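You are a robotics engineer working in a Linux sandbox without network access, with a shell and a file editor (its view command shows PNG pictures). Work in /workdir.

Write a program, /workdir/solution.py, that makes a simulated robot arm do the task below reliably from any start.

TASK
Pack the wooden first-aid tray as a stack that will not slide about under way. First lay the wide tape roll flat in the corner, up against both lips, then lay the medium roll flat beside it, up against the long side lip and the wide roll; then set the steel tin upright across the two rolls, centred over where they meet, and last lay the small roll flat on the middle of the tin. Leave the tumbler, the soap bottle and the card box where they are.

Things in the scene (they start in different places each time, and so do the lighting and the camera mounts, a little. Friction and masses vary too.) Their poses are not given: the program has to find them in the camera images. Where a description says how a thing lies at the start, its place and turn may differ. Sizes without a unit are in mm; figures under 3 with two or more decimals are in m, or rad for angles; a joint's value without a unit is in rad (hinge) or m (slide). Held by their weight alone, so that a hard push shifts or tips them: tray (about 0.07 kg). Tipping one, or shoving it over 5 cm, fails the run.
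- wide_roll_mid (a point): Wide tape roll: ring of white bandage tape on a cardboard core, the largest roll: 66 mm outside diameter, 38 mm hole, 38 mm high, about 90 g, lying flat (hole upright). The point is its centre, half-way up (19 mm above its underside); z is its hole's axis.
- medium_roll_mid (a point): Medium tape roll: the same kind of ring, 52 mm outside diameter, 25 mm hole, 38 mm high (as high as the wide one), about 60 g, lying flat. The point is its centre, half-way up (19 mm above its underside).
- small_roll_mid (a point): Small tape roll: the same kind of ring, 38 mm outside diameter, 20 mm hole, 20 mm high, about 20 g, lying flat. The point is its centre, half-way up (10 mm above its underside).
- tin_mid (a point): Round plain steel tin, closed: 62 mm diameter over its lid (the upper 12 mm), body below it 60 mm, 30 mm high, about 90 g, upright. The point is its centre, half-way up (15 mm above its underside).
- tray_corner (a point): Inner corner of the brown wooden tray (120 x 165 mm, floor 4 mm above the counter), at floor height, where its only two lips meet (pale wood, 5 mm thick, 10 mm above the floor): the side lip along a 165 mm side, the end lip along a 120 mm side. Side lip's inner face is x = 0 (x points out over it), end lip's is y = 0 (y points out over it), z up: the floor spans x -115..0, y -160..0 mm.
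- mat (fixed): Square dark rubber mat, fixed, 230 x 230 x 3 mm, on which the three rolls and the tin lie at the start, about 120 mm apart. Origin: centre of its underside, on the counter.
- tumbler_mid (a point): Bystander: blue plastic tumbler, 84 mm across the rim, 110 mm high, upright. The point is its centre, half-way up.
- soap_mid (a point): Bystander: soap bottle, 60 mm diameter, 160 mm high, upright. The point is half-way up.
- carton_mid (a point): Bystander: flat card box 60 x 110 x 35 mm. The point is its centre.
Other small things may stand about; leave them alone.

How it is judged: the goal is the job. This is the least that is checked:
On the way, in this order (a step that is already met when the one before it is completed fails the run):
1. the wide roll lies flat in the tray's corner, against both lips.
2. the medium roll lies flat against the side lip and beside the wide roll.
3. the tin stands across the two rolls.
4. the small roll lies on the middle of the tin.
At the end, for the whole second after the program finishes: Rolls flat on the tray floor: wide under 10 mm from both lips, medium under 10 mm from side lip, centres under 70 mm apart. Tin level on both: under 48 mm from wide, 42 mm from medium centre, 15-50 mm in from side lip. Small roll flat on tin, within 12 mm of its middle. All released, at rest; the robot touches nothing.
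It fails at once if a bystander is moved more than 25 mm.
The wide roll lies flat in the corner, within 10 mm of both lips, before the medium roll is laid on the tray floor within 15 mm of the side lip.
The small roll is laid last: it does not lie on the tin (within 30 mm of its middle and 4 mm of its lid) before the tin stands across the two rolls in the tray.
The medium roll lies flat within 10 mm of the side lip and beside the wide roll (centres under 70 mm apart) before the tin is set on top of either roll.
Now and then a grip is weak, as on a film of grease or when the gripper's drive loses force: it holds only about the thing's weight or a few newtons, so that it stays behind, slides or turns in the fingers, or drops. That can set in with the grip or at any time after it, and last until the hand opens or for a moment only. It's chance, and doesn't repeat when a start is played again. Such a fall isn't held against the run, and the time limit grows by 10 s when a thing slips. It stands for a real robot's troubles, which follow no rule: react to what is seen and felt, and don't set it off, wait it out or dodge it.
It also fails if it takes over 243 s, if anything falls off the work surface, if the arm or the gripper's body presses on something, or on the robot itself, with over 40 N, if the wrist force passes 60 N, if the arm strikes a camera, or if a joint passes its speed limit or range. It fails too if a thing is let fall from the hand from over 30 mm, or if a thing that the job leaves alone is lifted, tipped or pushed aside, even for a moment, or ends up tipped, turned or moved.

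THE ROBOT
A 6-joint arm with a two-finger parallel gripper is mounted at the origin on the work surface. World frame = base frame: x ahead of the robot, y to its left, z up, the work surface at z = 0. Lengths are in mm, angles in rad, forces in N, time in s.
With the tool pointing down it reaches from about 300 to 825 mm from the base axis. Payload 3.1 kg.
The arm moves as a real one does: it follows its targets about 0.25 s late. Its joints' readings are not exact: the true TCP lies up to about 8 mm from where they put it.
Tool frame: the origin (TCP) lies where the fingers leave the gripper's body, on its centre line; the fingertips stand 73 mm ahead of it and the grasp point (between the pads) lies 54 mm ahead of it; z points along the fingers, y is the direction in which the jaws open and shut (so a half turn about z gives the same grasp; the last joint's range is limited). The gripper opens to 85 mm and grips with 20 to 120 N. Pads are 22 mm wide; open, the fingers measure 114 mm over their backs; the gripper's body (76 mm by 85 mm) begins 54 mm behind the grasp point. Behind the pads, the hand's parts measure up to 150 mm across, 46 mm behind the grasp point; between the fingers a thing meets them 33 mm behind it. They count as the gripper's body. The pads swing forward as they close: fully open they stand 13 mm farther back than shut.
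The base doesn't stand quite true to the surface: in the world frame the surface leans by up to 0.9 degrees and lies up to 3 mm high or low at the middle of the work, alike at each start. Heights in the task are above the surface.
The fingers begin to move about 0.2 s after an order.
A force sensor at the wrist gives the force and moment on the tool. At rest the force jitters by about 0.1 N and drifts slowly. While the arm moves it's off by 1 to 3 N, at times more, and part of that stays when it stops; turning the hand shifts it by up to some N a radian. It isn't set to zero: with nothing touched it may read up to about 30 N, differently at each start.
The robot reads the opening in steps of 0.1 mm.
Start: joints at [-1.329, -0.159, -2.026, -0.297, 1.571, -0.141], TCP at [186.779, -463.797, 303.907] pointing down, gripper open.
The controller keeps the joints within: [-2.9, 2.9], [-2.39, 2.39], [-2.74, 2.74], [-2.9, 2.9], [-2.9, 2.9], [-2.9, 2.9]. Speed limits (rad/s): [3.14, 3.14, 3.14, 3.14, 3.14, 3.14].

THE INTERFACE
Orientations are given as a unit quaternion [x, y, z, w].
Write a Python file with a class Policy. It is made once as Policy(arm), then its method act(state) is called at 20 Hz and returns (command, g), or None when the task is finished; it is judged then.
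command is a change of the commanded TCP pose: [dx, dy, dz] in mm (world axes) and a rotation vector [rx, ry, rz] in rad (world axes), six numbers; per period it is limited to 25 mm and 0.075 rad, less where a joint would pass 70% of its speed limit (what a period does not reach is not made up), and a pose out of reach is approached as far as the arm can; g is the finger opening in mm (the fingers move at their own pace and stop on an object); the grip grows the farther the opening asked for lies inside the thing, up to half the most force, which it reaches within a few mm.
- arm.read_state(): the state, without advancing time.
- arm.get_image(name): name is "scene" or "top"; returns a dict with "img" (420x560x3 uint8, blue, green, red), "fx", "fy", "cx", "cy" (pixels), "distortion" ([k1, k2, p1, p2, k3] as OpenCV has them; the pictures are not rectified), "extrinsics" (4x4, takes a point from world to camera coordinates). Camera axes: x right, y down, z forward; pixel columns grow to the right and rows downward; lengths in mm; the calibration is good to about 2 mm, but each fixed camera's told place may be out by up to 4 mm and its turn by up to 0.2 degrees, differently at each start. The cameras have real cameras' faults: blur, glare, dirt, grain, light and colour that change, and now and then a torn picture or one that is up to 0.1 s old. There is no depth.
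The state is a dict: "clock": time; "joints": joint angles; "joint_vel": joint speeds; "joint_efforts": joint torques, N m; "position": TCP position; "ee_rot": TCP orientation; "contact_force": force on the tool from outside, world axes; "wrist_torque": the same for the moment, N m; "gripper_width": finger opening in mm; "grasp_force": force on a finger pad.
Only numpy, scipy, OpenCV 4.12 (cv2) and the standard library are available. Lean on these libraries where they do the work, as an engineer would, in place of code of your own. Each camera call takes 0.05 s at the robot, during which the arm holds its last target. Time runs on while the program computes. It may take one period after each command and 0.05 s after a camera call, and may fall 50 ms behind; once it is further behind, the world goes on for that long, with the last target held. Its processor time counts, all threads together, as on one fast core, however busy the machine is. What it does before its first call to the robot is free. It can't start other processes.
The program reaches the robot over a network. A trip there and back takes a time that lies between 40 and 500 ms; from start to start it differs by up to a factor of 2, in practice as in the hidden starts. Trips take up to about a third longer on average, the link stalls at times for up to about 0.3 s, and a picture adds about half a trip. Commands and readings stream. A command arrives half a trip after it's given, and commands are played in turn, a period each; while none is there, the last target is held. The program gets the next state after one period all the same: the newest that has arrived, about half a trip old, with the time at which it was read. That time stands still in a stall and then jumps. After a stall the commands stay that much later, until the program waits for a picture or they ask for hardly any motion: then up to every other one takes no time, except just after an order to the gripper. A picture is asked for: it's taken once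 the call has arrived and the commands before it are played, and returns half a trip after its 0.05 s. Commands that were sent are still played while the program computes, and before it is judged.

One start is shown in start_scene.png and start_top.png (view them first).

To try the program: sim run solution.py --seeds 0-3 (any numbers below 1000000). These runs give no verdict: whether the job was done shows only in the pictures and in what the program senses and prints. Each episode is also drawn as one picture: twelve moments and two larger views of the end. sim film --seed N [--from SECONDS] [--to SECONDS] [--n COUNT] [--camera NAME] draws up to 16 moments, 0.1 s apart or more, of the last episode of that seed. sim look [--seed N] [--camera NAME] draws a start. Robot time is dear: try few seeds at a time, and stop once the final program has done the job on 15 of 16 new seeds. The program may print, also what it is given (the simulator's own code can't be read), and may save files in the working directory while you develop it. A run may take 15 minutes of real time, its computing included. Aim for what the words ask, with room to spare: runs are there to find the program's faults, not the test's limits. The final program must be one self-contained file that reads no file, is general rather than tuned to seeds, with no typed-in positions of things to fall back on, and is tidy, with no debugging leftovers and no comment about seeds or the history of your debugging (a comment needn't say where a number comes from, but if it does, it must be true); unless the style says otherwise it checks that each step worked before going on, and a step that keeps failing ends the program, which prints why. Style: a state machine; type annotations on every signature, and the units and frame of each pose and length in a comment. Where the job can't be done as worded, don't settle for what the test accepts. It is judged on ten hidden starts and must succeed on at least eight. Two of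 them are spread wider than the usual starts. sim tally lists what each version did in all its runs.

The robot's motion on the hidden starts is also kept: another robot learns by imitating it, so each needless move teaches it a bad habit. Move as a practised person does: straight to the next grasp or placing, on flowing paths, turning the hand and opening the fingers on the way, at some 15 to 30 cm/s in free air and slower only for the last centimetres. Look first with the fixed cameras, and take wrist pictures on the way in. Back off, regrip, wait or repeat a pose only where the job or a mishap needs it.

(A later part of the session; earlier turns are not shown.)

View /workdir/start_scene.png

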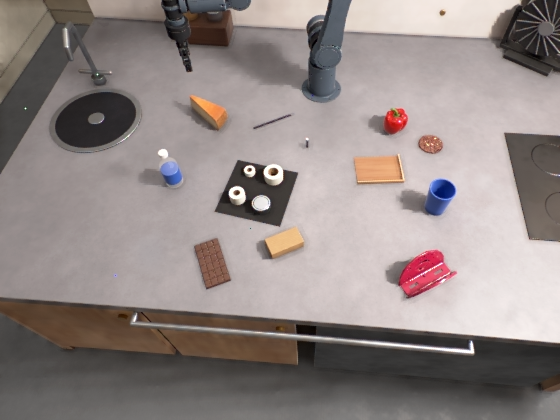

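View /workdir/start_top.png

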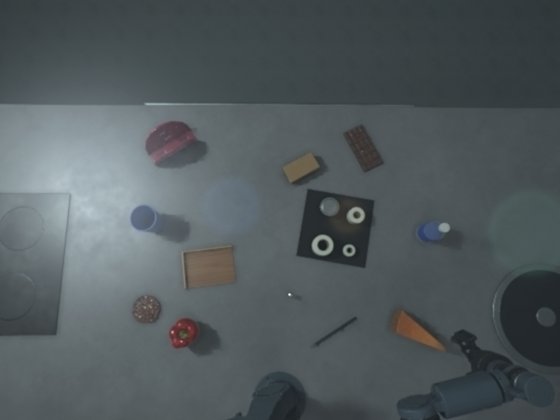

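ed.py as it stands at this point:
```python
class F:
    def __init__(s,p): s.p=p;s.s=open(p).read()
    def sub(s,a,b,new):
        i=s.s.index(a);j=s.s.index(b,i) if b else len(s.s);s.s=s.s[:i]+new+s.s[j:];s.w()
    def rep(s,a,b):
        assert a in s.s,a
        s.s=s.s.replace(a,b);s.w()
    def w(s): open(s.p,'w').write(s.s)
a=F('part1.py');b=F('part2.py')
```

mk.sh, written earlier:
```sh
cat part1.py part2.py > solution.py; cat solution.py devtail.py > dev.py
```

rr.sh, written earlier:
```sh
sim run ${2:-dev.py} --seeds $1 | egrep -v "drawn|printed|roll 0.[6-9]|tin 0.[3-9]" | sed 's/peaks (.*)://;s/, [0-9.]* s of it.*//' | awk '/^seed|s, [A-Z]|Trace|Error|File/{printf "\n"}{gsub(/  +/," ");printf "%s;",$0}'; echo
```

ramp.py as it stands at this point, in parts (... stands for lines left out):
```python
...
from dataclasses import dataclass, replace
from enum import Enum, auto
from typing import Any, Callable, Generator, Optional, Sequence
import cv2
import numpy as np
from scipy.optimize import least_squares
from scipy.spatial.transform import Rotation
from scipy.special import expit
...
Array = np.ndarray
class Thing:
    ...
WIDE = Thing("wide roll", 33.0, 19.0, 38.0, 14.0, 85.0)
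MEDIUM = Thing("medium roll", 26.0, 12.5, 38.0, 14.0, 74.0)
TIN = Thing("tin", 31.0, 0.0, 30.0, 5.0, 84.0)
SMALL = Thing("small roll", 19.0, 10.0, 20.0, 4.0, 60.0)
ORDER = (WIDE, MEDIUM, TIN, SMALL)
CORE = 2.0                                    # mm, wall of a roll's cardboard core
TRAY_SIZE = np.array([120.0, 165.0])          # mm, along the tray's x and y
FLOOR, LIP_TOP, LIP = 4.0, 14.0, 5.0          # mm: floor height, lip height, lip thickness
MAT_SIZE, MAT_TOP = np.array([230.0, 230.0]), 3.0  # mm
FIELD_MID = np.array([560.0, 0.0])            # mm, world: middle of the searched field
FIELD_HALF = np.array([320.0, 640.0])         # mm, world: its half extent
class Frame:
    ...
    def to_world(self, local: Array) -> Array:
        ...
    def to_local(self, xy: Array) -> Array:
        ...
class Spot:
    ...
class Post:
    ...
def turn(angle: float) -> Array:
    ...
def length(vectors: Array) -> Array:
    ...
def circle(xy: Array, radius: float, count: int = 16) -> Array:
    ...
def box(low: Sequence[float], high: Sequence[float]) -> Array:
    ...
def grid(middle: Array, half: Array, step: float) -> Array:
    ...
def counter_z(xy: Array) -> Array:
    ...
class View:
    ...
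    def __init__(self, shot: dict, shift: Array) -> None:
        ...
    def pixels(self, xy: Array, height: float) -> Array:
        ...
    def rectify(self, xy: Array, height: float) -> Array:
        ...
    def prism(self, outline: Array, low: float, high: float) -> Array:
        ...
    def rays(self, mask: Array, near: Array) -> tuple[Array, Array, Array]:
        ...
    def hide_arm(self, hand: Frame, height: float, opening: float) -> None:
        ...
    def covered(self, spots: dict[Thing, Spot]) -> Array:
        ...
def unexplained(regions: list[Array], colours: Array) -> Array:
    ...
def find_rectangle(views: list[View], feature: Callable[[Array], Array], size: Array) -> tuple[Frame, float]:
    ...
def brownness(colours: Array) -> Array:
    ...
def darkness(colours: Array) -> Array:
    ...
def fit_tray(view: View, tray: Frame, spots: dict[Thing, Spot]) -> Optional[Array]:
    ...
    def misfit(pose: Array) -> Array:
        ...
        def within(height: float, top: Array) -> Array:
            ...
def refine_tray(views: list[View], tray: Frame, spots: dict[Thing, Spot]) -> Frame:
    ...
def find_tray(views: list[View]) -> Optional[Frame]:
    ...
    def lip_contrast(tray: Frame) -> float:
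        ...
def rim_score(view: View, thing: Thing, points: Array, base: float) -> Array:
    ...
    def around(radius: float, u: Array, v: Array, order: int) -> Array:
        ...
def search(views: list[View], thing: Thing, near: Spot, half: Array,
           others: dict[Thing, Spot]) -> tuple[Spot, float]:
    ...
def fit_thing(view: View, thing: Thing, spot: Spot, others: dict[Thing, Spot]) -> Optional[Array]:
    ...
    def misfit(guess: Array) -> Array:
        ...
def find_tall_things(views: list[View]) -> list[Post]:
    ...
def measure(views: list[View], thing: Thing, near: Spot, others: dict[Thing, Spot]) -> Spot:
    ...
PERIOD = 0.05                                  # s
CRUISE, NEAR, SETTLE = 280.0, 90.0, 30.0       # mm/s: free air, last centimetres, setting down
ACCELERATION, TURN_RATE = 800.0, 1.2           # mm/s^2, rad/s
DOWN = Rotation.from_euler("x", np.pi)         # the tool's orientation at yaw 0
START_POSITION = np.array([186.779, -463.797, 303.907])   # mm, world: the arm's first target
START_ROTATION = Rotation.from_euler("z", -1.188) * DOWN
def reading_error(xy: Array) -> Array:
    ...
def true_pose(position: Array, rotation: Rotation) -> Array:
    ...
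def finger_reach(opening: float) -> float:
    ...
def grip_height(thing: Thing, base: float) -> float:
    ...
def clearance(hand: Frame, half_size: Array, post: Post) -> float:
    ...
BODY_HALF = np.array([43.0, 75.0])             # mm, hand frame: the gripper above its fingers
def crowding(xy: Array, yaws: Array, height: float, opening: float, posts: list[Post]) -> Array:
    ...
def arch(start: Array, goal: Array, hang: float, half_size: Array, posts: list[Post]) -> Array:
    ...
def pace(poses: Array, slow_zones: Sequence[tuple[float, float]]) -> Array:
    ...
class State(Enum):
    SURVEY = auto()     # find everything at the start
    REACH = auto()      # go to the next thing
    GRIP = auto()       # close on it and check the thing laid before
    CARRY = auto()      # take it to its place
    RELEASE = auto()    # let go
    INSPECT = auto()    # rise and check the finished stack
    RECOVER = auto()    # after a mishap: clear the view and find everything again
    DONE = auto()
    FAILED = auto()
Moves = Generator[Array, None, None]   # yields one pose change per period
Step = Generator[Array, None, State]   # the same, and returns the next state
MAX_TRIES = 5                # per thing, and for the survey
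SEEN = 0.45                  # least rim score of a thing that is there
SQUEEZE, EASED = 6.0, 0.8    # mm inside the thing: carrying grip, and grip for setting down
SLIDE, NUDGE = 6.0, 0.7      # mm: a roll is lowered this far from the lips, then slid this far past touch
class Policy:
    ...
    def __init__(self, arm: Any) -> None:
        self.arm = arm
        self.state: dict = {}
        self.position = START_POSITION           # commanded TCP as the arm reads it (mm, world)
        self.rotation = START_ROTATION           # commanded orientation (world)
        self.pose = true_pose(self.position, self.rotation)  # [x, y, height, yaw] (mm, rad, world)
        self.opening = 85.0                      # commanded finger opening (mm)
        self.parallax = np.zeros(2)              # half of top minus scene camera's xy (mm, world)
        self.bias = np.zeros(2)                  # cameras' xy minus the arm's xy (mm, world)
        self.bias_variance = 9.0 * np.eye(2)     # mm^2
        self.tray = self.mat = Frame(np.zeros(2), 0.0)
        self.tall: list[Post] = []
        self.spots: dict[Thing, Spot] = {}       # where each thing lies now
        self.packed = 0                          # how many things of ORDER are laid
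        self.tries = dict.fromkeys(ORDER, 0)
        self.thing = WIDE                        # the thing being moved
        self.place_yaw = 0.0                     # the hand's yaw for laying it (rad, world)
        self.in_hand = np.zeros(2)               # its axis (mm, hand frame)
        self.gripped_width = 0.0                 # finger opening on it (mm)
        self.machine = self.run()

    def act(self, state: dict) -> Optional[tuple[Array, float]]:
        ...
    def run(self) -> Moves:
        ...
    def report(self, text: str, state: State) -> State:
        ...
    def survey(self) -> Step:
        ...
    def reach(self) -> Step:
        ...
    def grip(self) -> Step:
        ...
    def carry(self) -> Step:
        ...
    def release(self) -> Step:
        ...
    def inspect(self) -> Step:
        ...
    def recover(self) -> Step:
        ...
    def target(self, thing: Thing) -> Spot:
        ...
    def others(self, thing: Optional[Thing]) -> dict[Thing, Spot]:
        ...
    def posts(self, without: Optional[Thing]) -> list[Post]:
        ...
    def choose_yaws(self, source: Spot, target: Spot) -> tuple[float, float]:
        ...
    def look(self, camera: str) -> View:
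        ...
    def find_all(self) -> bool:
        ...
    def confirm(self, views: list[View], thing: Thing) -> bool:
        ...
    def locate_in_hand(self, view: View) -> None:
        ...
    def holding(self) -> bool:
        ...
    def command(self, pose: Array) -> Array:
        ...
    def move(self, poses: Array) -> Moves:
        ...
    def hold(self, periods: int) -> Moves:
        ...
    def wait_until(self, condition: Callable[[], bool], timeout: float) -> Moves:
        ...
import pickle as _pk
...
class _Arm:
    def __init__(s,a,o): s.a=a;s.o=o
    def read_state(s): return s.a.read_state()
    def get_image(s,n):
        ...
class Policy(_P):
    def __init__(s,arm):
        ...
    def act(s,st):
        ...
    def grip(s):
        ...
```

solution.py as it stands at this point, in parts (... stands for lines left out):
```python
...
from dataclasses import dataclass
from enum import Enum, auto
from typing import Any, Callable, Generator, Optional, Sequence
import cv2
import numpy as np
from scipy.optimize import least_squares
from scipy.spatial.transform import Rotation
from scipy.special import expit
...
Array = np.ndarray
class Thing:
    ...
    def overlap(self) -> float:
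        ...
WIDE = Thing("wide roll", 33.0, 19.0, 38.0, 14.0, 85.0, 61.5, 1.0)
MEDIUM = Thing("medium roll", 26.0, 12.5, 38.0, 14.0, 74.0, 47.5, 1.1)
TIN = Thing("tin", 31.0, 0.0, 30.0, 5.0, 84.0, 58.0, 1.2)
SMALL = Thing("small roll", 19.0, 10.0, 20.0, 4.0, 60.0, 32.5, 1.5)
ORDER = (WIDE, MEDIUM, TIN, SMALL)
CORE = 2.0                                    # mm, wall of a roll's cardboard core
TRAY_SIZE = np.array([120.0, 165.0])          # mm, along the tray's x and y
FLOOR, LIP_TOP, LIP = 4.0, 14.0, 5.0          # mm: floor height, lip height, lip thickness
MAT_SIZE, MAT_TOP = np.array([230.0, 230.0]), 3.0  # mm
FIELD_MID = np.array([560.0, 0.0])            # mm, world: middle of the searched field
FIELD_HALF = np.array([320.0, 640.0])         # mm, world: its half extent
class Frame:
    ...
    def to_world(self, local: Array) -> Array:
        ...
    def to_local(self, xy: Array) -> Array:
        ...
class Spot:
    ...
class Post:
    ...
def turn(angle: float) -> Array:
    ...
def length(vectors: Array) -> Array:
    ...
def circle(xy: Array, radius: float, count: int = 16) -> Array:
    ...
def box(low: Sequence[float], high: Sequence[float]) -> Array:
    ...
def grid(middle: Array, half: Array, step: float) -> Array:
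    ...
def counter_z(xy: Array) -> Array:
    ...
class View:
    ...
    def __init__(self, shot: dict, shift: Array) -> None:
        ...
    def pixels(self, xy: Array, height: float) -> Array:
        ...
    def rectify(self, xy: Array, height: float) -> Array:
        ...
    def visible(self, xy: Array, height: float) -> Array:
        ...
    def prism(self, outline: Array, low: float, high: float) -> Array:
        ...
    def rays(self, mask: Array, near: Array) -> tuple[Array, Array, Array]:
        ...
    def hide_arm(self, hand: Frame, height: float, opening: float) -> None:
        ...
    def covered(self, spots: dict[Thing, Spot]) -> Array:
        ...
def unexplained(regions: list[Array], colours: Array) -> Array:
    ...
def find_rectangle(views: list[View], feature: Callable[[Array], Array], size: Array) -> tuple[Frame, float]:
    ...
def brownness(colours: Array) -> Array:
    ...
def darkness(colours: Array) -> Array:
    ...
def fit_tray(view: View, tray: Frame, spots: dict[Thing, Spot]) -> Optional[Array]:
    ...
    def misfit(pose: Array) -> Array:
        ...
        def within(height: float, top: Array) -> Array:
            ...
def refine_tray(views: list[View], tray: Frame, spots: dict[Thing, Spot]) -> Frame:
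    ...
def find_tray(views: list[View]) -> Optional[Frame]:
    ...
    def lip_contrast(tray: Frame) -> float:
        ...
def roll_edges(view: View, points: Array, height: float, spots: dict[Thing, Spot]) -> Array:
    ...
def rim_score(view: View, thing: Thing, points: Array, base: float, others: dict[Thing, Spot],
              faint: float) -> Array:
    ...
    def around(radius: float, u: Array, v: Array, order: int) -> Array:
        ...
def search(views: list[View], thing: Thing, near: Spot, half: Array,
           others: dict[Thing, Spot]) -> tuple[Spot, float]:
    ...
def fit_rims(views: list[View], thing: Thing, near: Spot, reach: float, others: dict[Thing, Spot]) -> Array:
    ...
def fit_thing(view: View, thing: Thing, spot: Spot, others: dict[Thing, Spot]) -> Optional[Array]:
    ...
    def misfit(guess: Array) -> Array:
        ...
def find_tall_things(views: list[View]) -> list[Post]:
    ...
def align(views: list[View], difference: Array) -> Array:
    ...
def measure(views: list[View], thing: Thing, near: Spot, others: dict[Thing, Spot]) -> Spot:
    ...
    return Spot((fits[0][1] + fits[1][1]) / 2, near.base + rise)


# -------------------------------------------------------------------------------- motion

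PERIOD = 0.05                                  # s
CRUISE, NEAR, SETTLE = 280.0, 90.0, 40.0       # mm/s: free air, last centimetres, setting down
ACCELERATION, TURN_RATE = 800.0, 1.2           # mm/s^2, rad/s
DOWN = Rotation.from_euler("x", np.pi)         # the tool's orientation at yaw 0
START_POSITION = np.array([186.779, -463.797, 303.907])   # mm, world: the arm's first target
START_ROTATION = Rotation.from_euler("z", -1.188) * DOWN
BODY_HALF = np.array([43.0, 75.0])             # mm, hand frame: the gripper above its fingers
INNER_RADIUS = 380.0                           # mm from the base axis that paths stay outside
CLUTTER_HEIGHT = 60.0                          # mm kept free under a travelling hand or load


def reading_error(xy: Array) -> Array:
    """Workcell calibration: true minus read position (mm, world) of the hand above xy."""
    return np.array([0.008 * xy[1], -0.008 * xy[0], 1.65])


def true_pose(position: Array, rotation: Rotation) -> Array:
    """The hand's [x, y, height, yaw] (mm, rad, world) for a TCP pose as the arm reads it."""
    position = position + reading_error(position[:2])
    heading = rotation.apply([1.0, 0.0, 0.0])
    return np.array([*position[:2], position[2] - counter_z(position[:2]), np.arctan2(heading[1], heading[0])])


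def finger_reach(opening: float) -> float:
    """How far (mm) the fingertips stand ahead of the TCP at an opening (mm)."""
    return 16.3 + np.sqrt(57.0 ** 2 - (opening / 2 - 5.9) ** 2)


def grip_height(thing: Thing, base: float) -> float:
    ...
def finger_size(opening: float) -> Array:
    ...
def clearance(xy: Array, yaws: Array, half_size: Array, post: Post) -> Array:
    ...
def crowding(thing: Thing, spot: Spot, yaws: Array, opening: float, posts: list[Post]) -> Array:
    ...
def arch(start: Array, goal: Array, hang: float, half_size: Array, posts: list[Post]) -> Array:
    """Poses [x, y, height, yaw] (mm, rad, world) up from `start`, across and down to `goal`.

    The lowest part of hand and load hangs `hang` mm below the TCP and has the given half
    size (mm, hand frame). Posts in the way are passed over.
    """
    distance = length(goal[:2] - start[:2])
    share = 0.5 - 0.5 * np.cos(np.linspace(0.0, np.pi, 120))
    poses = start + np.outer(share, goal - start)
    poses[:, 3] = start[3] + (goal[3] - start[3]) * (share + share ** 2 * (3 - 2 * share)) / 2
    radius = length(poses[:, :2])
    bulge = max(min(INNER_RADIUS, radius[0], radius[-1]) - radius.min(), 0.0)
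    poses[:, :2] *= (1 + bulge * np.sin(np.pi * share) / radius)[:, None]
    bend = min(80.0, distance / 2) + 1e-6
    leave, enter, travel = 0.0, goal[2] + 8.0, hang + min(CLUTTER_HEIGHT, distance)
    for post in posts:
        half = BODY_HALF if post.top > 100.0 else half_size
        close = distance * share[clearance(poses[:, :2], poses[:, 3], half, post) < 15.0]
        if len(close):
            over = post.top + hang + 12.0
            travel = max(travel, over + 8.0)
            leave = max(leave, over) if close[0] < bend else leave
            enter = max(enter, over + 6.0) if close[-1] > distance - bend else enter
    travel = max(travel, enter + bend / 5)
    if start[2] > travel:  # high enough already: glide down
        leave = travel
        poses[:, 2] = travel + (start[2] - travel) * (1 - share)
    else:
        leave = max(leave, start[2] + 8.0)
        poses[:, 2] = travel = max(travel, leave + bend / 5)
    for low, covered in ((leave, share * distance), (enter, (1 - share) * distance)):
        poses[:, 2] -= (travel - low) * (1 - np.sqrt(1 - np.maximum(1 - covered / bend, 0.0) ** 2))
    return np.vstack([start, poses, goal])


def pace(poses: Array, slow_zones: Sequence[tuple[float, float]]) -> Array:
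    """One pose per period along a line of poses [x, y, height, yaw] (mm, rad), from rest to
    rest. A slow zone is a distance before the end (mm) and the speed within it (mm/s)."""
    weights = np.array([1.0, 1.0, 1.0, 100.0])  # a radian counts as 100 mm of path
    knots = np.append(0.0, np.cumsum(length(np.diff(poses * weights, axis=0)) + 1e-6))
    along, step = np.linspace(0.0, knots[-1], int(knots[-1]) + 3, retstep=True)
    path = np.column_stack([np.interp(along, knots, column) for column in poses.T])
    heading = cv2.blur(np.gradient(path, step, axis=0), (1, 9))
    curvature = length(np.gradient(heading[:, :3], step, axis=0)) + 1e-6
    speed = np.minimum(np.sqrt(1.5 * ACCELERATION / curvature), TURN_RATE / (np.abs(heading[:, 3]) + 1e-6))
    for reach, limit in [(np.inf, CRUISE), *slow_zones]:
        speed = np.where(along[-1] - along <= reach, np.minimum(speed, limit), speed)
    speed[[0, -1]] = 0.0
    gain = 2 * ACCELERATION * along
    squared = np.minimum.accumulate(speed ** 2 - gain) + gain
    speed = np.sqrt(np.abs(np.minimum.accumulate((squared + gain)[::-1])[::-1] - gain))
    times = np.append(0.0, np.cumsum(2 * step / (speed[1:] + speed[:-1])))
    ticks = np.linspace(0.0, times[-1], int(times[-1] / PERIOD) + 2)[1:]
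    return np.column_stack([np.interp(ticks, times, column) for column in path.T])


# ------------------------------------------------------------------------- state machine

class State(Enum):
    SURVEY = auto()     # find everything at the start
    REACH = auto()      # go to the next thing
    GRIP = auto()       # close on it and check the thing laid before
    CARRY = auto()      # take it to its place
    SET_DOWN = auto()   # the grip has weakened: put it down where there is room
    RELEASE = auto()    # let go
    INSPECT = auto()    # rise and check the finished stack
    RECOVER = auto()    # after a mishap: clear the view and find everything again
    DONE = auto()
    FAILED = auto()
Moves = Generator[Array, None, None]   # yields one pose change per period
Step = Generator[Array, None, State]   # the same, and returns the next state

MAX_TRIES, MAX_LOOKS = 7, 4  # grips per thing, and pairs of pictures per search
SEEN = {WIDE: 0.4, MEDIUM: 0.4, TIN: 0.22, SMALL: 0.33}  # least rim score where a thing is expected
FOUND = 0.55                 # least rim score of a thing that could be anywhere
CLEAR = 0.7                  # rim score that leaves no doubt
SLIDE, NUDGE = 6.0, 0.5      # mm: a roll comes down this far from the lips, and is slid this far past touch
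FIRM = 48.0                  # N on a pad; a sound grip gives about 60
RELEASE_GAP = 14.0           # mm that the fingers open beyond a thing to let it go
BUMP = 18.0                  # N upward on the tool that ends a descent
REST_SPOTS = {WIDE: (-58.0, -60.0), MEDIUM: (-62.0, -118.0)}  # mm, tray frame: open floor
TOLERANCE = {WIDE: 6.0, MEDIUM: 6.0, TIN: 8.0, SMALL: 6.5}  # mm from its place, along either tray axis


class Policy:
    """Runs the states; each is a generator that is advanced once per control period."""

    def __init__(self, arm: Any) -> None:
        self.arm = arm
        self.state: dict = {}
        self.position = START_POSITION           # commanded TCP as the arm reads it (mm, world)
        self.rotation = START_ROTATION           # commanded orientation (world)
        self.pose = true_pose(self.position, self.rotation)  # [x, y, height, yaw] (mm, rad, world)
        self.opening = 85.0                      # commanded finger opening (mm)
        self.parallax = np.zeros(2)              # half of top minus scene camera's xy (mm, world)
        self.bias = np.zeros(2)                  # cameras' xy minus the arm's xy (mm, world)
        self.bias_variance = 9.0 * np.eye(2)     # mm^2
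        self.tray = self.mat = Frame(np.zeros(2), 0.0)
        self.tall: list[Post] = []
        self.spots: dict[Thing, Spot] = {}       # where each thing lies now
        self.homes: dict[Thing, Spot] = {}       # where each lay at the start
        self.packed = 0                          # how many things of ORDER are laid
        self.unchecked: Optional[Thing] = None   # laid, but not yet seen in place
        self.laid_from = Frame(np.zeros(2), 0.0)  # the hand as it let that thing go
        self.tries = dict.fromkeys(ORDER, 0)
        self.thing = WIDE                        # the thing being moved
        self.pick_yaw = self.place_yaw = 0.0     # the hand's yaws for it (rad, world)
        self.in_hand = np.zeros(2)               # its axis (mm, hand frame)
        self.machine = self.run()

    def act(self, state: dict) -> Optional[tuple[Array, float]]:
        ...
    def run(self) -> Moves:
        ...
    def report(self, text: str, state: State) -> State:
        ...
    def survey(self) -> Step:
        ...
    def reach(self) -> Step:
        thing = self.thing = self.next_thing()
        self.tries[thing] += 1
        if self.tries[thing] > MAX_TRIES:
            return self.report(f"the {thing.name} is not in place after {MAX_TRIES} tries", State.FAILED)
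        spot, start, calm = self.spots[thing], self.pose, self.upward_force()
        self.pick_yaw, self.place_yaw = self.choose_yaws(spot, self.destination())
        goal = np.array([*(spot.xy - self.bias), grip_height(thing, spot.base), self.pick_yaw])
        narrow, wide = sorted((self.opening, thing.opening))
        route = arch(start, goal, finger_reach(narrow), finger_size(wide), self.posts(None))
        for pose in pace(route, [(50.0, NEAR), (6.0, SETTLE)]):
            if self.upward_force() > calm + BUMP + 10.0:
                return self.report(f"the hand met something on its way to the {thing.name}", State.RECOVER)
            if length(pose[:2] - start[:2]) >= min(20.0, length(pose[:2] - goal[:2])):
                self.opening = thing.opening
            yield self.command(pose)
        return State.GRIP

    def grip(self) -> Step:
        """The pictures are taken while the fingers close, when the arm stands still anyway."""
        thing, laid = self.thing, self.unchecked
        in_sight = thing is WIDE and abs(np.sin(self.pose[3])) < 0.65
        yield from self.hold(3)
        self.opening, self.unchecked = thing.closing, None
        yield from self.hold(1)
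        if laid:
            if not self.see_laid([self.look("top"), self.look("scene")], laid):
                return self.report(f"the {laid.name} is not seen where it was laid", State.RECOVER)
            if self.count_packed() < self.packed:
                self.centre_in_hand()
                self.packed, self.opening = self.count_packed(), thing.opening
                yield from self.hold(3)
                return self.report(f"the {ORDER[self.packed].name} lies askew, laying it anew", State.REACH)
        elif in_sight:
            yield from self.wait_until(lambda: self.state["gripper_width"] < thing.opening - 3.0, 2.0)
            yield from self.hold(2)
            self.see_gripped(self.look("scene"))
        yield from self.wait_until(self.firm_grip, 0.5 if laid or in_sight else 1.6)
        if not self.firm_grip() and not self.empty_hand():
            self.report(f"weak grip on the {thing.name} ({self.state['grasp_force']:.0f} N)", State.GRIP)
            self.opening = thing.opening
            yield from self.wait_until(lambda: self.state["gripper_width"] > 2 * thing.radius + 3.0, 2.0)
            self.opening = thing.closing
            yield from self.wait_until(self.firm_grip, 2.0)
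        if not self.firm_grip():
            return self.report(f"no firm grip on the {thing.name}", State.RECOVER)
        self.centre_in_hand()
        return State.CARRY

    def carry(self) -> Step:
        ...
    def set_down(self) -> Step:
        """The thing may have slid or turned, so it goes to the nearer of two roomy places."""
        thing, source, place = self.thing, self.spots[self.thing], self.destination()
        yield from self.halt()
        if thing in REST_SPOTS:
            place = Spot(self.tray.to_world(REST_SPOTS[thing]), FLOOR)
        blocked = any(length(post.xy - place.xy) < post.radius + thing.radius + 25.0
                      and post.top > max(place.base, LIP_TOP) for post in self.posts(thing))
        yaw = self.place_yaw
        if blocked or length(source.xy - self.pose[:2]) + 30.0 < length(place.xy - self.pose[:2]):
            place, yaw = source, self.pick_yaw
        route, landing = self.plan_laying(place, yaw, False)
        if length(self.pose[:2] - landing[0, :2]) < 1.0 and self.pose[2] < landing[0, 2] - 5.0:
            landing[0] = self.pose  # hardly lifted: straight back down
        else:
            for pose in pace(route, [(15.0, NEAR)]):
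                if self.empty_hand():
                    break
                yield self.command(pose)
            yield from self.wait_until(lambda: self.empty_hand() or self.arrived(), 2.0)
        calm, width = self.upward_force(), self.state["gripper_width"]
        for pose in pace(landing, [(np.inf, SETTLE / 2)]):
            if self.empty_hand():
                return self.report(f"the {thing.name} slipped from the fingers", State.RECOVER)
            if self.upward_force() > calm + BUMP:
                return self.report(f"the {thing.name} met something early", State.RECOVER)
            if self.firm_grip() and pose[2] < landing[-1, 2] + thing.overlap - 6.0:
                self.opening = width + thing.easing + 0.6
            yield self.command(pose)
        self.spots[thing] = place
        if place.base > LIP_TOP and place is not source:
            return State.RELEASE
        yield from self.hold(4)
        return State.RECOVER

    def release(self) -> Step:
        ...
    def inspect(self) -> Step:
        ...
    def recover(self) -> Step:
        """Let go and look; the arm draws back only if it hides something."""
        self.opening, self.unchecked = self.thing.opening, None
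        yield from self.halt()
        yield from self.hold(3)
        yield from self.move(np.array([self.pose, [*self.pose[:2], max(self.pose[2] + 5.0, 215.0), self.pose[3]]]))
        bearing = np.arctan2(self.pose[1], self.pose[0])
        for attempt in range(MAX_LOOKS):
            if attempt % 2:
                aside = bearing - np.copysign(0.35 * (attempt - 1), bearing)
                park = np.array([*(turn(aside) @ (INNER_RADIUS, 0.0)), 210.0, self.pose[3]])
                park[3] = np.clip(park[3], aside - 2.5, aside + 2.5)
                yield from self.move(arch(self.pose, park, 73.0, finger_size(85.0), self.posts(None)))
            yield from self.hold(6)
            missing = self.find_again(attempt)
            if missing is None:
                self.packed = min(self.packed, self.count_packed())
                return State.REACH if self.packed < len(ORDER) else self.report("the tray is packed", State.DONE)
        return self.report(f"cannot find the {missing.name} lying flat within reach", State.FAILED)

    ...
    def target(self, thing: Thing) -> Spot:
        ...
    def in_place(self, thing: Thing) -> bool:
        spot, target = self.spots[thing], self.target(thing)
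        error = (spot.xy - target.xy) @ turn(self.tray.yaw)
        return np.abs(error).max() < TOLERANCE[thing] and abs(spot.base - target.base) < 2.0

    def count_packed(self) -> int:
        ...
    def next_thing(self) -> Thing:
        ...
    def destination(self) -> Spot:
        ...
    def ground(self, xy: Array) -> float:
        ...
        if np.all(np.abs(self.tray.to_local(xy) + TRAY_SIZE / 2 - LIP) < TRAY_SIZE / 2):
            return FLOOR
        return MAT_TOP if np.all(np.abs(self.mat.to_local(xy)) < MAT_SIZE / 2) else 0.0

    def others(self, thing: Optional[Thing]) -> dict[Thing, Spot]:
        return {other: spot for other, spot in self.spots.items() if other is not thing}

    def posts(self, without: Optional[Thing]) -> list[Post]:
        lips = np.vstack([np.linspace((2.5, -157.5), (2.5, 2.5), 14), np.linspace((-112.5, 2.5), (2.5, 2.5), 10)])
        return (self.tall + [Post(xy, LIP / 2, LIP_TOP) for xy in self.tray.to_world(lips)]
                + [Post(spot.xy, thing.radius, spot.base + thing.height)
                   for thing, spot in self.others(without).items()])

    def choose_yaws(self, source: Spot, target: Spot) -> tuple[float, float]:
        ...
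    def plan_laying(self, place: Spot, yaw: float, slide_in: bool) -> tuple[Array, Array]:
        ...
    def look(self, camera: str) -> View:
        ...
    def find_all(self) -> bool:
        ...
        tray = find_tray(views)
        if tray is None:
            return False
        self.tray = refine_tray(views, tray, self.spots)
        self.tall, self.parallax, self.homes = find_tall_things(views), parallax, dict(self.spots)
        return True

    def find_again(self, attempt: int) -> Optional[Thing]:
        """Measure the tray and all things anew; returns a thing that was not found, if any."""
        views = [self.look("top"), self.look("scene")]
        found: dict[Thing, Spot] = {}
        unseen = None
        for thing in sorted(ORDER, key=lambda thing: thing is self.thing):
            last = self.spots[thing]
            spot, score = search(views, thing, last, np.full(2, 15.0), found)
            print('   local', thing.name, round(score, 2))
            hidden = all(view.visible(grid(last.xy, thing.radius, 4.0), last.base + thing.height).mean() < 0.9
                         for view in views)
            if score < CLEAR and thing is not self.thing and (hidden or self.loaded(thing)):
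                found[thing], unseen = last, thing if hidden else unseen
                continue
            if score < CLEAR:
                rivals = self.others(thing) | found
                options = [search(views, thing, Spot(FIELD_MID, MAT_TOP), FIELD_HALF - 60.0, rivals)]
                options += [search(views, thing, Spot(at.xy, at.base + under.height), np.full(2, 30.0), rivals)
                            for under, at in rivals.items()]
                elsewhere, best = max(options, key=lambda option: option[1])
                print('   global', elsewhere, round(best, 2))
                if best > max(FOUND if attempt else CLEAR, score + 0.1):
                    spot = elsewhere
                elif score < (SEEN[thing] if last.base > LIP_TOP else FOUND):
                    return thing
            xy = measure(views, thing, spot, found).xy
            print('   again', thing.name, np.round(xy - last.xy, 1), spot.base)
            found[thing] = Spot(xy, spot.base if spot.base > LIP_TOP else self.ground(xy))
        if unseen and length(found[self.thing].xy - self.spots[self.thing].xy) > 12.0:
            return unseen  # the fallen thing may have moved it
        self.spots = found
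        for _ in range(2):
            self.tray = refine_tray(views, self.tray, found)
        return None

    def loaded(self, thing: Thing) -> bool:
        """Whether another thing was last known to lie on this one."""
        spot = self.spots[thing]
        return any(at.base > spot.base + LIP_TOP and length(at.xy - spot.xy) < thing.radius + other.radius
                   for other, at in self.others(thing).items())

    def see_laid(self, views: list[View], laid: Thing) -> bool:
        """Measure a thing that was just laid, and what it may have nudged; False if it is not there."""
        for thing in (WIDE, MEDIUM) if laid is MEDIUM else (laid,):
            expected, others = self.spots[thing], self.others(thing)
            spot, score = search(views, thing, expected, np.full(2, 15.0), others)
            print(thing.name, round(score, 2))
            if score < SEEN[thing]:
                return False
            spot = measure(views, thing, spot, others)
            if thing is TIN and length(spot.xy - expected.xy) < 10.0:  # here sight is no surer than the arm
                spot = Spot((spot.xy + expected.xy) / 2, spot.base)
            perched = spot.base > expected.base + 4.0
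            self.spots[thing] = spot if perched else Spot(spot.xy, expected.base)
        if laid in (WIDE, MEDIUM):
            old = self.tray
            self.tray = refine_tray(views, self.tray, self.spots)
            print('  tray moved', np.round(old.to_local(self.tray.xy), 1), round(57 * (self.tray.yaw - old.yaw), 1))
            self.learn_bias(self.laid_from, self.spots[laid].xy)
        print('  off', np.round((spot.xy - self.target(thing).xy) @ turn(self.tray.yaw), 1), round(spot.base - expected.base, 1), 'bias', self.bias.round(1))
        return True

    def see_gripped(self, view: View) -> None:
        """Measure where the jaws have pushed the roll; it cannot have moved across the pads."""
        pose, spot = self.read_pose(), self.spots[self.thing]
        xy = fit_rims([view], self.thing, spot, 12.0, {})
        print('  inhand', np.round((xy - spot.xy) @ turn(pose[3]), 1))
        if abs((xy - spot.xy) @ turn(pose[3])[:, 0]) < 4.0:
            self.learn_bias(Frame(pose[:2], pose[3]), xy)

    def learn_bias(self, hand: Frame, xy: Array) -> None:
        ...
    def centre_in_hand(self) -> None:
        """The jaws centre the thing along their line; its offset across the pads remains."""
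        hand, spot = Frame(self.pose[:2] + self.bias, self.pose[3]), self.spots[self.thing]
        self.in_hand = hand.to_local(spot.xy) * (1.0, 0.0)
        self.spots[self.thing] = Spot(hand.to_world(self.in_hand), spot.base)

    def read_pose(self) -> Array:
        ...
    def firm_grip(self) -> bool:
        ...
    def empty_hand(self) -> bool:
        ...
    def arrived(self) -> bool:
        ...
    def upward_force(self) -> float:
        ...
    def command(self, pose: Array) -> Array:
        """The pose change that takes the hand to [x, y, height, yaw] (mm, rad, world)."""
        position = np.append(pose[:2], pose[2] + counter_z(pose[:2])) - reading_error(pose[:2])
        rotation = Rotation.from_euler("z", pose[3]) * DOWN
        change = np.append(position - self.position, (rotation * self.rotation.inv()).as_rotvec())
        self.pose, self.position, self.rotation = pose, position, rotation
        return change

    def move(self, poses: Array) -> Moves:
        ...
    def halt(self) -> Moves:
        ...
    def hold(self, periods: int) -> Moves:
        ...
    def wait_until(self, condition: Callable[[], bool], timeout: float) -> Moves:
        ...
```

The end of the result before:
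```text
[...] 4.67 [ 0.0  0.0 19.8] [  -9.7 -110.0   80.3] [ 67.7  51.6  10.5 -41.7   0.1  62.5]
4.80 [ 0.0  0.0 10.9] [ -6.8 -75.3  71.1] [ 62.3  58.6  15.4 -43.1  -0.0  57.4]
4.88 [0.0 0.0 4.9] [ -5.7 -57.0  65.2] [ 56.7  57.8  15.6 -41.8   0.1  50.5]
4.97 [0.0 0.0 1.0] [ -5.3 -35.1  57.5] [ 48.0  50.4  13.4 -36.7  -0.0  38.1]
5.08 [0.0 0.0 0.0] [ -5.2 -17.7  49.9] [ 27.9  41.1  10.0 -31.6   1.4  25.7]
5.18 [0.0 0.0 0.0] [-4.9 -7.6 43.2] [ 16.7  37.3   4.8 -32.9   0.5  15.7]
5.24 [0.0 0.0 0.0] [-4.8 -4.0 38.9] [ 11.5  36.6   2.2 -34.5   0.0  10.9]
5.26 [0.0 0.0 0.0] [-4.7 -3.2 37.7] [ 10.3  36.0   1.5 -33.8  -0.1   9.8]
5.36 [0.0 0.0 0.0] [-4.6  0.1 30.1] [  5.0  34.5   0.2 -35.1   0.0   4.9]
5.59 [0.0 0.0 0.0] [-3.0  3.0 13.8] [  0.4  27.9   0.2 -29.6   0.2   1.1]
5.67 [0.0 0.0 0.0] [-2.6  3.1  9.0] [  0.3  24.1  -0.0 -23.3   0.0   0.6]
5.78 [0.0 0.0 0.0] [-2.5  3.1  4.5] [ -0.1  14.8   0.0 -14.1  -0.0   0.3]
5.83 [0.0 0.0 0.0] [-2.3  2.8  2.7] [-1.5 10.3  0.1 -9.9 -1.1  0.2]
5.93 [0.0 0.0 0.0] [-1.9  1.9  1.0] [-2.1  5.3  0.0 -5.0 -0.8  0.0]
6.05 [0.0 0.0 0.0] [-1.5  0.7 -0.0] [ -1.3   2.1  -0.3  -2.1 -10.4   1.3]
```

```bash
cd /workdir; python3 - <<'E'
from ed import *
b.sub("def reading_error","def finger_reach",'''def reading_error(xy: Array, yaw: float) -> Array:
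    """Workcell calibration: true minus read position (mm, world) of the hand above xy at a yaw (rad)."""
    return np.append(turn(-0.009) @ xy - xy + (1.8, -1.0) + turn(yaw) @ (0.0, 1.1), 1.65)


def true_pose(position: Array, rotation: Rotation) -> Array:
    """The hand's [x, y, height, yaw] (mm, rad, world) for a TCP pose as the arm reads it."""
    heading = rotation.apply([1.0, 0.0, 0.0])
    yaw = np.arctan2(heading[1], heading[0])
    position = position + reading_error(position[:2], yaw)
    return np.array([*position[:2], position[2] - counter_z(position[:2]), yaw])


''')
b.rep("reading_error(pose[:2])","reading_error(pose[:2], pose[3])")
b.rep("ACCELERATION, TURN_RATE = 800.0, 1.2           # mm/s^2, rad/s","ACCELERATION, BRAKING = 800.0, 380.0           # mm/s^2; harder braking makes the arm overshoot\nTURN_RATE = 1.2                                # rad/s")
b.rep("""    gain = 2 * ACCELERATION * along
""","""    gain, loss = 2 * ACCELERATION * along, 2 * BRAKING * along
""")
b.rep("(squared + gain)[::-1])[::-1] - gain","(squared + loss)[::-1])[::-1] - loss")
b.rep("over + 6.0","over + 10.0");b.rep("(50.0, NEAR)","(55.0, NEAR)");b.rep("6.0, 0.5      #","7.5, 0.5      #")
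b.rep("        hand, spot = Frame(self.pose[:2] + self.bias, self.pose[3]), self.spots[self.thing]\n","        pose, spot = self.read_pose(), self.spots[self.thing]\n        hand = Frame(pose[:2] + self.bias, pose[3])\n")
b.rep("                rivals = self.others(thing) | found\n","")
b.rep("            last = self.spots[thing]\n","            last, rivals = self.spots[thing], self.others(thing) | found\n")
b.rep("measure(views, thing, spot, found).xy","measure(views, thing, spot, rivals).xy")
E
sh mk.sh; cat > mkinj.sh <<'X'
cat dev.py > inj.py; cat >> inj.py <<E
    done=set()
    def carry(s):
        t=s.thing;T=s.tray.to_world
        plan=$1
        if t in plan and t not in s.done:
            s.done.add(t);r,l=s.plan_laying(plan[t],s.place_yaw,False);l[-1,2]+=4
            print('INJECT',t.name,(plan[t].xy-s.spots[t].xy).round())
            yield from s.move(np.vstack([r,l]));yield from s.hold(12)
            return s.report('injected',State.RECOVER)
        return (yield from _P.carry(s))
E
X
sh mkinj.sh "{WIDE:Spot(T([-24,-50]),14),MEDIUM:Spot(s.spots[WIDE].xy,42),TIN:Spot(T([-165,-70]),0),SMALL:Spot(T([-90,-110]),4)}"; sh rr.sh 0-1 inj.py;  sh mkinj.sh "{WIDE:Spot(T([-165,-70]),0),MEDIUM:Spot(T([45,-80]),0),TIN:Spot(T([-88,-125]),4),SMALL:Spot(T([-160,-40]),0)}"; sh rr.sh 4 inj.py; python3 reg.py 92383 94371 37008
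```

```text

seed 0: ran (41.28 s; {'wrist_N': 16.11, 'joint_speed': 0.26}; ID 92383; inhand [1.4 0.4]; INJECT wide roll [ 74. -309.];
 10.2 s, RECOVER: injected; again medium roll [0. 0.1] 3.0; again tin [0.1 0.2] 3.0; again small roll [0. 0.1] 3.0; local wide roll 0.05; global Spot(xy=array([517., -93.]), base=3.0) 0.78; again wide roll [ 66.5 -308.7] 3.0; inhand [ 5.7 -0.4]; tray moved [1.7 1.3] -0.1; off [ 1.9 -1.6] 3.0 bias [-0.1 -0.5]; INJECT medium roll [ 51. -447.];
 27.2 s, RECOVER: injected; local wide roll 0.48; global Spot(xy=array([527., -78.]), base=3.0) 0.48; local wide roll 0.48; global Spot(xy=array([527., -78.]), base=3.0) 0.48; local wide roll 0.49; global Spot(xy=array([527., -78.]), base=3.0) 0.49; local wide roll 0.5; global Spot(xy=array([527., -78.]), base=3.0) 0.5;
 39.6 s, FAILED: cannot find the wide roll lying flat within reach;
seed 1: ran (56.88 s; {'wrist_N': 12.37, 'joint_speed': 0.33}; ID 94371; inhand [1.3 1.9]; INJECT wide roll [-22. 433.];
 9.2 s, RECOVER: injected; again medium roll [0. 0.] 3.0; again tin [ 0.2 -0.1] 3.0; again small roll [0. 0.] 3.0; local wide roll 0.1; global Spot(xy=array([574.5, 267. ]), base=3.0) 0.84; again wide roll [-29. 430.8] 3.0; inhand [ 2. -0.9]; tray moved [3.6 0.8] 0.1; off [-1. -3.5] 4.5 bias [2.3 0.8];
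 21.2 s, REACH: the wide roll lies askew, laying it anew; inhand [1.9 0.1]; tray moved [ 8.3 -0.4] -1.9; off [-2.1 -8.1] -0.0 bias [ 2.3 -1.2];
 31.5 s, REACH: the wide roll lies askew, laying it anew; inhand [1.9 2.4]; tray moved [5.6 4.5] 0.4; off [-2.9 -5.6] -0.3 bias [2.5 0.1]; INJECT medium roll [ 4. 370.];
 44.7 s, RECOVER: injected; local wide roll 0.27; global Spot(xy=array([584.5, 284.5]), base=3.0) 0.28; local wide roll 0.32; global Spot(xy=array([579.5, 284.5]), base=3.0) 0.33; local wide roll 0.32; global Spot(xy=array([579.5, 284.5]), base=3.0) 0.33; local wide roll 0.32; global Spot(xy=array([579.5, 284.5]), base=3.0) 0.32;
 55.3 s, FAILED: cannot find the wide roll lying flat within reach;2 run;

seed 4: ran (85.13 s; {'wrist_N': 10.15, 'joint_speed': 0.37}; ID 37008; inhand [0.2 0.9]; INJECT wide roll [ 52. -399.];
 10.8 s, RECOVER: injected; again medium roll [0. 0.1] 3.0; again tin [ 0.3 -0.2] 3.0; again small roll [-0. -0.2] 3.0; local wide roll 0.12; global Spot(xy=array([437. , -75.5]), base=3.0) 0.89; again wide roll [ 53.2 -403.5] 3.0; inhand [-1.1 -2.3]; tray moved [-0.3 0.7] -0.2; off [-1.1 -0.7] -1.4 bias [ 0.7 -2.1]; INJECT medium roll [ 132. -522.];
 28.8 s, RECOVER: injected; again wide roll [ 0.3 -0. ] 4.0; again tin [-0.5 -0.1] 3.0; again small roll [0. 0.] 3.0; local medium roll 0.05; global Spot(xy=array([ 621.5, -166. ]), base=3.0) 0.81; again medium roll [ 127.9 -522.6] 3.0; tray moved [0.1 1.6] 0.3; off [-6.4 -4. ] -1.5 bias [-5.4 -0.7];
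 43.5 s, REACH: the medium roll lies askew, laying it anew; tray moved [1.9 1.9] 0.4; off [-2.2 -2.2] -1.8 bias [-5.5 -0.6]; INJECT tin [ 65. -391.];
 57.5 s, RECOVER: injected; again wide roll [-0.1 0.2] 4.0; again medium roll [ 3.2 -0.4] 4.0; again small roll [ 0.1 -0.1] 3.0; local tin 0.08; global Spot(xy=array([ 484. , -158.5]), base=3.0) 0.79; again tin [ 60.4 -394.3] 3.0; off [0.5 2. ] 0.0 bias [-5.5 -0.6]; INJECT small roll [ -70. -298.];
 72.9 s, RECOVER: injected; local medium roll 0.44; global Spot(xy=array([ 481.5, -471. ]), base=3.0) 0.42; again tin [0.6 1.4] 42.0; local small roll 0.03; global Spot(xy=array([456. , -51.5]), base=3.0) 0.79; again small roll [ -69.5 -300.8] 3.0; off [-0.1 -2.2] 0.0 bias [-5.5 -0.6];
 83.6 s, DONE: the tray is packed;1 run;
92383 w -0.2 [ 1.6 -1.6] entry [2.5 1.7 2.1] clear 38 yaws [-0.2 -0.2 -0.2  1.2]
94371 w -0.2 [ 3.8 -0.1] w -0.2 [ 8.6 -4.3] w -0.2 [ 3.1 -0.1] entry [1.1 0.4 2.4 0.7 2.3 0.7 2.6] clear 24 yaws [-0.5 -0.2 -0.2 -0.3 -0.2 -0.2 -0.3 -0.2 -0.2 -0.3]
37008 w -0.2 [-3.3 -1.2] m -1.8 [-6.6 -2.6] m -1.9 [-6.0 -1.8] entry [2.0 2.6 2.7 0.8 1.2 1.5 1.4 2.9 3.1] clear 13 yaws [-0.3 -0.2 -0.2  1.3 -0.4 -1.8 -2.0 -2.0 -1.9 -2.0 -2.5 -2.5 -2.1 -2.1 -2.1]
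[-11.5  -4.6   0.5   2.8   5.6] 0.9529628040657503 [23.1 13.6  1.5  8.1 18.0]
```

```bash
cd /workdir; python3 - <<'E'
from ed import *
b.sub("    def find_again(","    def see_laid(",'''    def find_again(self, least: float) -> Optional[Thing]:
        """Measure the tray and all things anew, taking one for moved from a rim score of `least`.
        Returns a thing that was not found, if any."""
        views = [self.look("top"), self.look("scene")]
        spots, unseen = dict(self.spots), []
        for thing in sorted(ORDER, key=lambda thing: thing is not self.thing):
            others = {other: spot for other, spot in spots.items() if other is not thing}
            spot = self.find_one(views, thing, others, least)
            print('   again', thing.name, spot and (np.round(spot.xy - spots[thing].xy, 1), spot.base))
            if spot:
                spots[thing] = spot
            elif thing is self.thing:
                return thing
            else:
                unseen.append(thing)
        moved = [thing for thing in ORDER if length(spots[thing].xy - self.spots[thing].xy) > 8.0]
        if unseen and moved:  # what fell may have knocked what the arm hides
            return unseen[0]
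        self.spots = spots
        for _ in range(2):
            self.tray = refine_tray(views, self.tray, spots)
        self.leaning |= {thing for thing in moved if thing in REST_SPOTS
                         and length(self.lips() - spots[thing].xy).min() < thing.radius + 9.0}
        return None

    def find_one(self, views: list[View], thing: Thing, others: dict[Thing, Spot], least: float) -> Optional[Spot]:
        """Look for a thing where it last lay, then all over the field and on top of the others."""
        last = self.spots[thing]
        if any(at.base > last.base + LIP_TOP and length(at.xy - last.xy) < thing.radius + other.radius
               for other, at in others.items()):
            return last  # it still carries another
        spot, score = search(views, thing, last, np.full(2, 15.0), others)
        if score < CLEAR:
            options = [search(views, thing, Spot(FIELD_MID, MAT_TOP), FIELD_HALF - 60.0, others)]
            options += [search(views, thing, Spot(at.xy, at.base + under.height), np.full(2, 30.0), others)
                        for under, at in others.items()]
            elsewhere, best = max(options, key=lambda option: option[1])
            if best > max(least, score + 0.1):
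                spot = elsewhere
            elif score < (SEEN[thing] if last.base > LIP_TOP else FOUND):
                return None
        xy = measure(views, thing, spot, others).xy
        return Spot(xy, spot.base if spot.base > LIP_TOP else self.ground(xy))

''')
b.rep("self.find_again(attempt)","self.find_again(FOUND if attempt else CLEAR)")
b.rep("""            perched = spot.base > expected.base + 4.0
            self.spots[thing] = spot if perched else Spot(spot.xy, expected.base)
""","""            if thing is laid and spot.base > expected.base + 3.5:
                self.leaning.add(thing)
            self.spots[thing] = Spot(spot.xy, expected.base)
""")
b.rep("""        return np.abs(error).max() < TOLERANCE[thing] and abs(spot.base - target.base) < 2.0
""","""        level = abs(spot.base - target.base) < 2.0 and thing not in self.leaning
        return level and np.abs(error).max() < TOLERANCE[thing]
""")
b.rep("        self.tries = dict","        self.leaning: set[Thing] = set()         # rolls that may be resting on a lip\n        self.tries = dict")
b.rep("        return State.CARRY\n","        return State.SET_DOWN if thing in self.leaning else State.CARRY\n")
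b.rep("# the grip has weakened: put it down where there is room","# it may sit askew in the hand: put it down where there is room")
b.rep("""        if blocked or length(source.xy - self.pose[:2]) + 30.0 < length(place.xy - self.pose[:2]):
            place, yaw = source, self.pick_yaw
""","""        if thing in self.leaning:
            self.leaning.remove(thing)
            place = self.homes[thing] if blocked else place
        elif blocked or length(source.xy - self.pose[:2]) + 30.0 < length(place.xy - self.pose[:2]):
            place = source
        yaws = self.pose[3] + np.radians(np.arange(-92.0, 93.0, 4.0))
        cost = crowding(thing, place, yaws, thing.opening, self.posts(thing)) + np.abs(yaws - self.pose[3])
        yaw = yaws[np.argmin(cost)]
""")
b.rep("        yaw = self.place_yaw\n","")
b.rep("""        self.pick_yaw = self.place_yaw = 0.0     # the hand's yaws for it (rad, world)""","""        self.place_yaw = 0.0                     # the hand's yaw for laying it (rad, world)""")
b.rep("self.pick_yaw","yaw")
b.rep("""            landing[0] = self.pose  # hardly lifted: straight back down
""","""            landing[0], landing[1, 3] = self.pose, self.pose[3]  # hardly lifted: straight back down
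""")
b.rep("landing[0, :2]) < 1.0","landing[0, :2]) < 4.0")
b.sub("    def posts(","                + [Post(spot.xy",'''    def lips(self) -> Array:
        """Points (mm, world) along the middle of the two lips."""
        corner = np.full(2, LIP / 2)
        return self.tray.to_world(np.vstack([np.linspace(corner, corner - reach, 13)
                                             for reach in np.diag(TRAY_SIZE - LIP)]))

    def posts(self, without: Optional[Thing]) -> list[Post]:
        return (self.tall + [Post(xy, LIP / 2, LIP_TOP) for xy in self.lips()]
''')
b.rep("7.5, 0.5      #","7.0, 1.5      #");b.rep("{WIDE: 6.0, MEDIUM: 6.0,","{WIDE: 5.5, MEDIUM: 5.5,")
E
sh mk.sh; sh mkinj.sh "{WIDE:Spot(T([-24,-50]),14),MEDIUM:Spot(s.spots[WIDE].xy,42),TIN:Spot(T([-165,-70]),0),SMALL:Spot(T([-90,-110]),4)}"; sh rr.sh 0-1 inj.py
cp dev.py inj2.py; cat >> inj2.py <<'E'
    once=False
    def in_place(s,t):
        if t is WIDE and s.packed==3 and s.tries[WIDE]==1: return False
        return _P.in_place(s,t)
E
sh rr.sh 2 inj2.py
```

```text

seed 0: ran (90.28 s; {'wrist_N': 9.33, 'joint_speed': 0.36}; ID 92383; inhand [1.7 0.4]; INJECT wide roll [ 74. -309.];
 10.2 s, RECOVER: injected; again wide roll (array([ 66.5, -308.6]), 4.0); again medium roll (array([0., 0.]), 3.0); again tin (array([0. , 0.1]), 3.0); again small roll (array([-0., 0.]), 3.0); inhand [ 6. -0.9]; again wide roll (array([ 8.2, -5.4]), 4.0); again medium roll (array([-0., -0.]), 3.0); again tin (array([-0. , 0.1]), 3.0); again small roll (array([-0., -0.]), 3.0); inhand [ 3.1 -2. ]; tray moved [0.6 2.4] 0.5; off [ 0.8 -1. ] -0.7 bias [-0.2 -1.1]; INJECT medium roll [ 50. -447.];
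 37.0 s, RECOVER: injected; again medium roll None; again medium roll (array([ 43.9, -448.3]), 42.0); again wide roll (array([0., 0.]), 4.0); again tin (array([-0., 0.]), 3.0); again small roll (array([0.1, 0. ]), 3.0); tray moved [-0.9 0.5] 1.2; off [ 0.2 -0.3] -1.6 bias [-0.6 -1. ]; INJECT tin [ 11. -329.];
 56.1 s, RECOVER: injected; again tin None; again tin None; again tin (array([ 13.7, -335.4]), 0.0); again wide roll (array([-0., -0.]), 4.0); again medium roll (array([ 0., -0.]), 4.0); again small roll (array([-0., 0.]), 3.0); off [ 0.2 -0.4] 0.0 bias [-0.6 -1. ]; INJECT small roll [-102. -368.];
 77.5 s, RECOVER: injected; again small roll (array([-105.6, -370.8]), 4.0); again wide roll (array([0., 0.]), 4.0); again medium roll (array([0., 0.]), 4.0); again tin (array([4.8, 2.7]), 42.0); off [1.6 1. ] 0.0 bias [-0.6 -1. ];
 88.7 s, DONE: the tray is packed;
seed 1: ran (72.28 s; {'wrist_N': 8.28, 'joint_speed': 0.36}; ID 94371; inhand [0.7 1.9]; INJECT wide roll [-21. 433.];
 9.1 s, RECOVER: injected; again wide roll (array([-28.8, 430.8]), 4.0); again medium roll (array([0., 0.]), 3.0); again tin (array([ 0.2, -0.1]), 3.0); again small roll (array([0.1, 0. ]), 3.0); inhand [ 3.4 -0.3]; again wide roll (array([12.8, -4.5]), 4.0); again medium roll (array([0., 0.]), 3.0); again tin (array([ 0.4, -0.1]), 3.0); again small roll (array([-0., -0.]), 3.0); inhand [ 1.5 -0.7]; tray moved [1.7 1.9] 0.1; off [-0.6 -1. ] -0.4 bias [1.4 1.9]; INJECT medium roll [ -9. 365.];
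 32.7 s, RECOVER: injected; again medium roll (array([ -7.9, 366.1]), 42.0); again wide roll (array([0., 0.]), 4.0); again tin (array([-0. , -0.1]), 3.0); again small roll (array([0.1, 0. ]), 3.0); tray moved [-1. 0.5] 1.0; off [-0. -0.7] 0.0 bias [0.5 2. ]; INJECT tin [-194. 241.];
 46.4 s, RECOVER: injected; again tin (array([-190.5, 241.5]), 0.0); again wide roll (array([ 0.2, -0.2]), 4.0); again medium roll (array([-0.1, 0.1]), 4.0); again small roll (array([-0., -0.]), 3.0); off [-0.2 0.9] 0.0 bias [0.5 2. ]; INJECT small roll [ 25. 186.];
 60.9 s, RECOVER: injected; again small roll (array([ 28.1, 187.1]), 4.0); again wide roll (array([0., 0.]), 4.0); again medium roll (array([0., 0.]), 4.0); again tin (array([0.9, 4.6]), 42.0); off [0.3 0.7] 0.0 bias [0.5 2. ];
 70.7 s, DONE: the tray is packed;2 run;

seed 2: ran (95.01 s; {'wrist_N': 20.0, 'joint_speed': 0.3}; ID 25457; inhand [2. 0.6]; tray moved [3.6 2.2] 0.3; off [-0.7 -2.5] -1.4 bias [0. 0.1]; tray moved [ 1.7 -0.1] 0.1; off [-0.5 -2.5] -2.2 bias [-1.1 0.2];
 24.7 s, GRIP: weak grip on the tin (6 N); off [ 0. -0.7] 0.0 bias [-1.1 0.2];
 35.0 s, REACH: the wide roll lies askew, laying it anew;
 47.4 s, SET_DOWN: the grip on the medium roll has weakened; again medium roll (array([ 0.8, -1. ]), 4.0); again wide roll (array([ 1.4, -0.9]), 4.0); again tin (array([2. , 0.7]), 3.0); again small roll (array([ 0.9, -0.1]), 3.0); inhand [ 2.3 -0.3]; tray moved [2.3 2.6] 0.8; off [-0.1 -1.2] -1.3 bias [-1. -0.2]; tray moved [ 0.9 -0.3] 0.2; off [-0.4 0.6] -2.2 bias [-1.6 -0.2]; off [ 0.6 -1.1] 0.0 bias [-1.6 -0.2]; off [ 2.3 -0.8] 0.0 bias [-1.6 -0.2];
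 93.5 s, DONE: the tray is packed;1 run;
```

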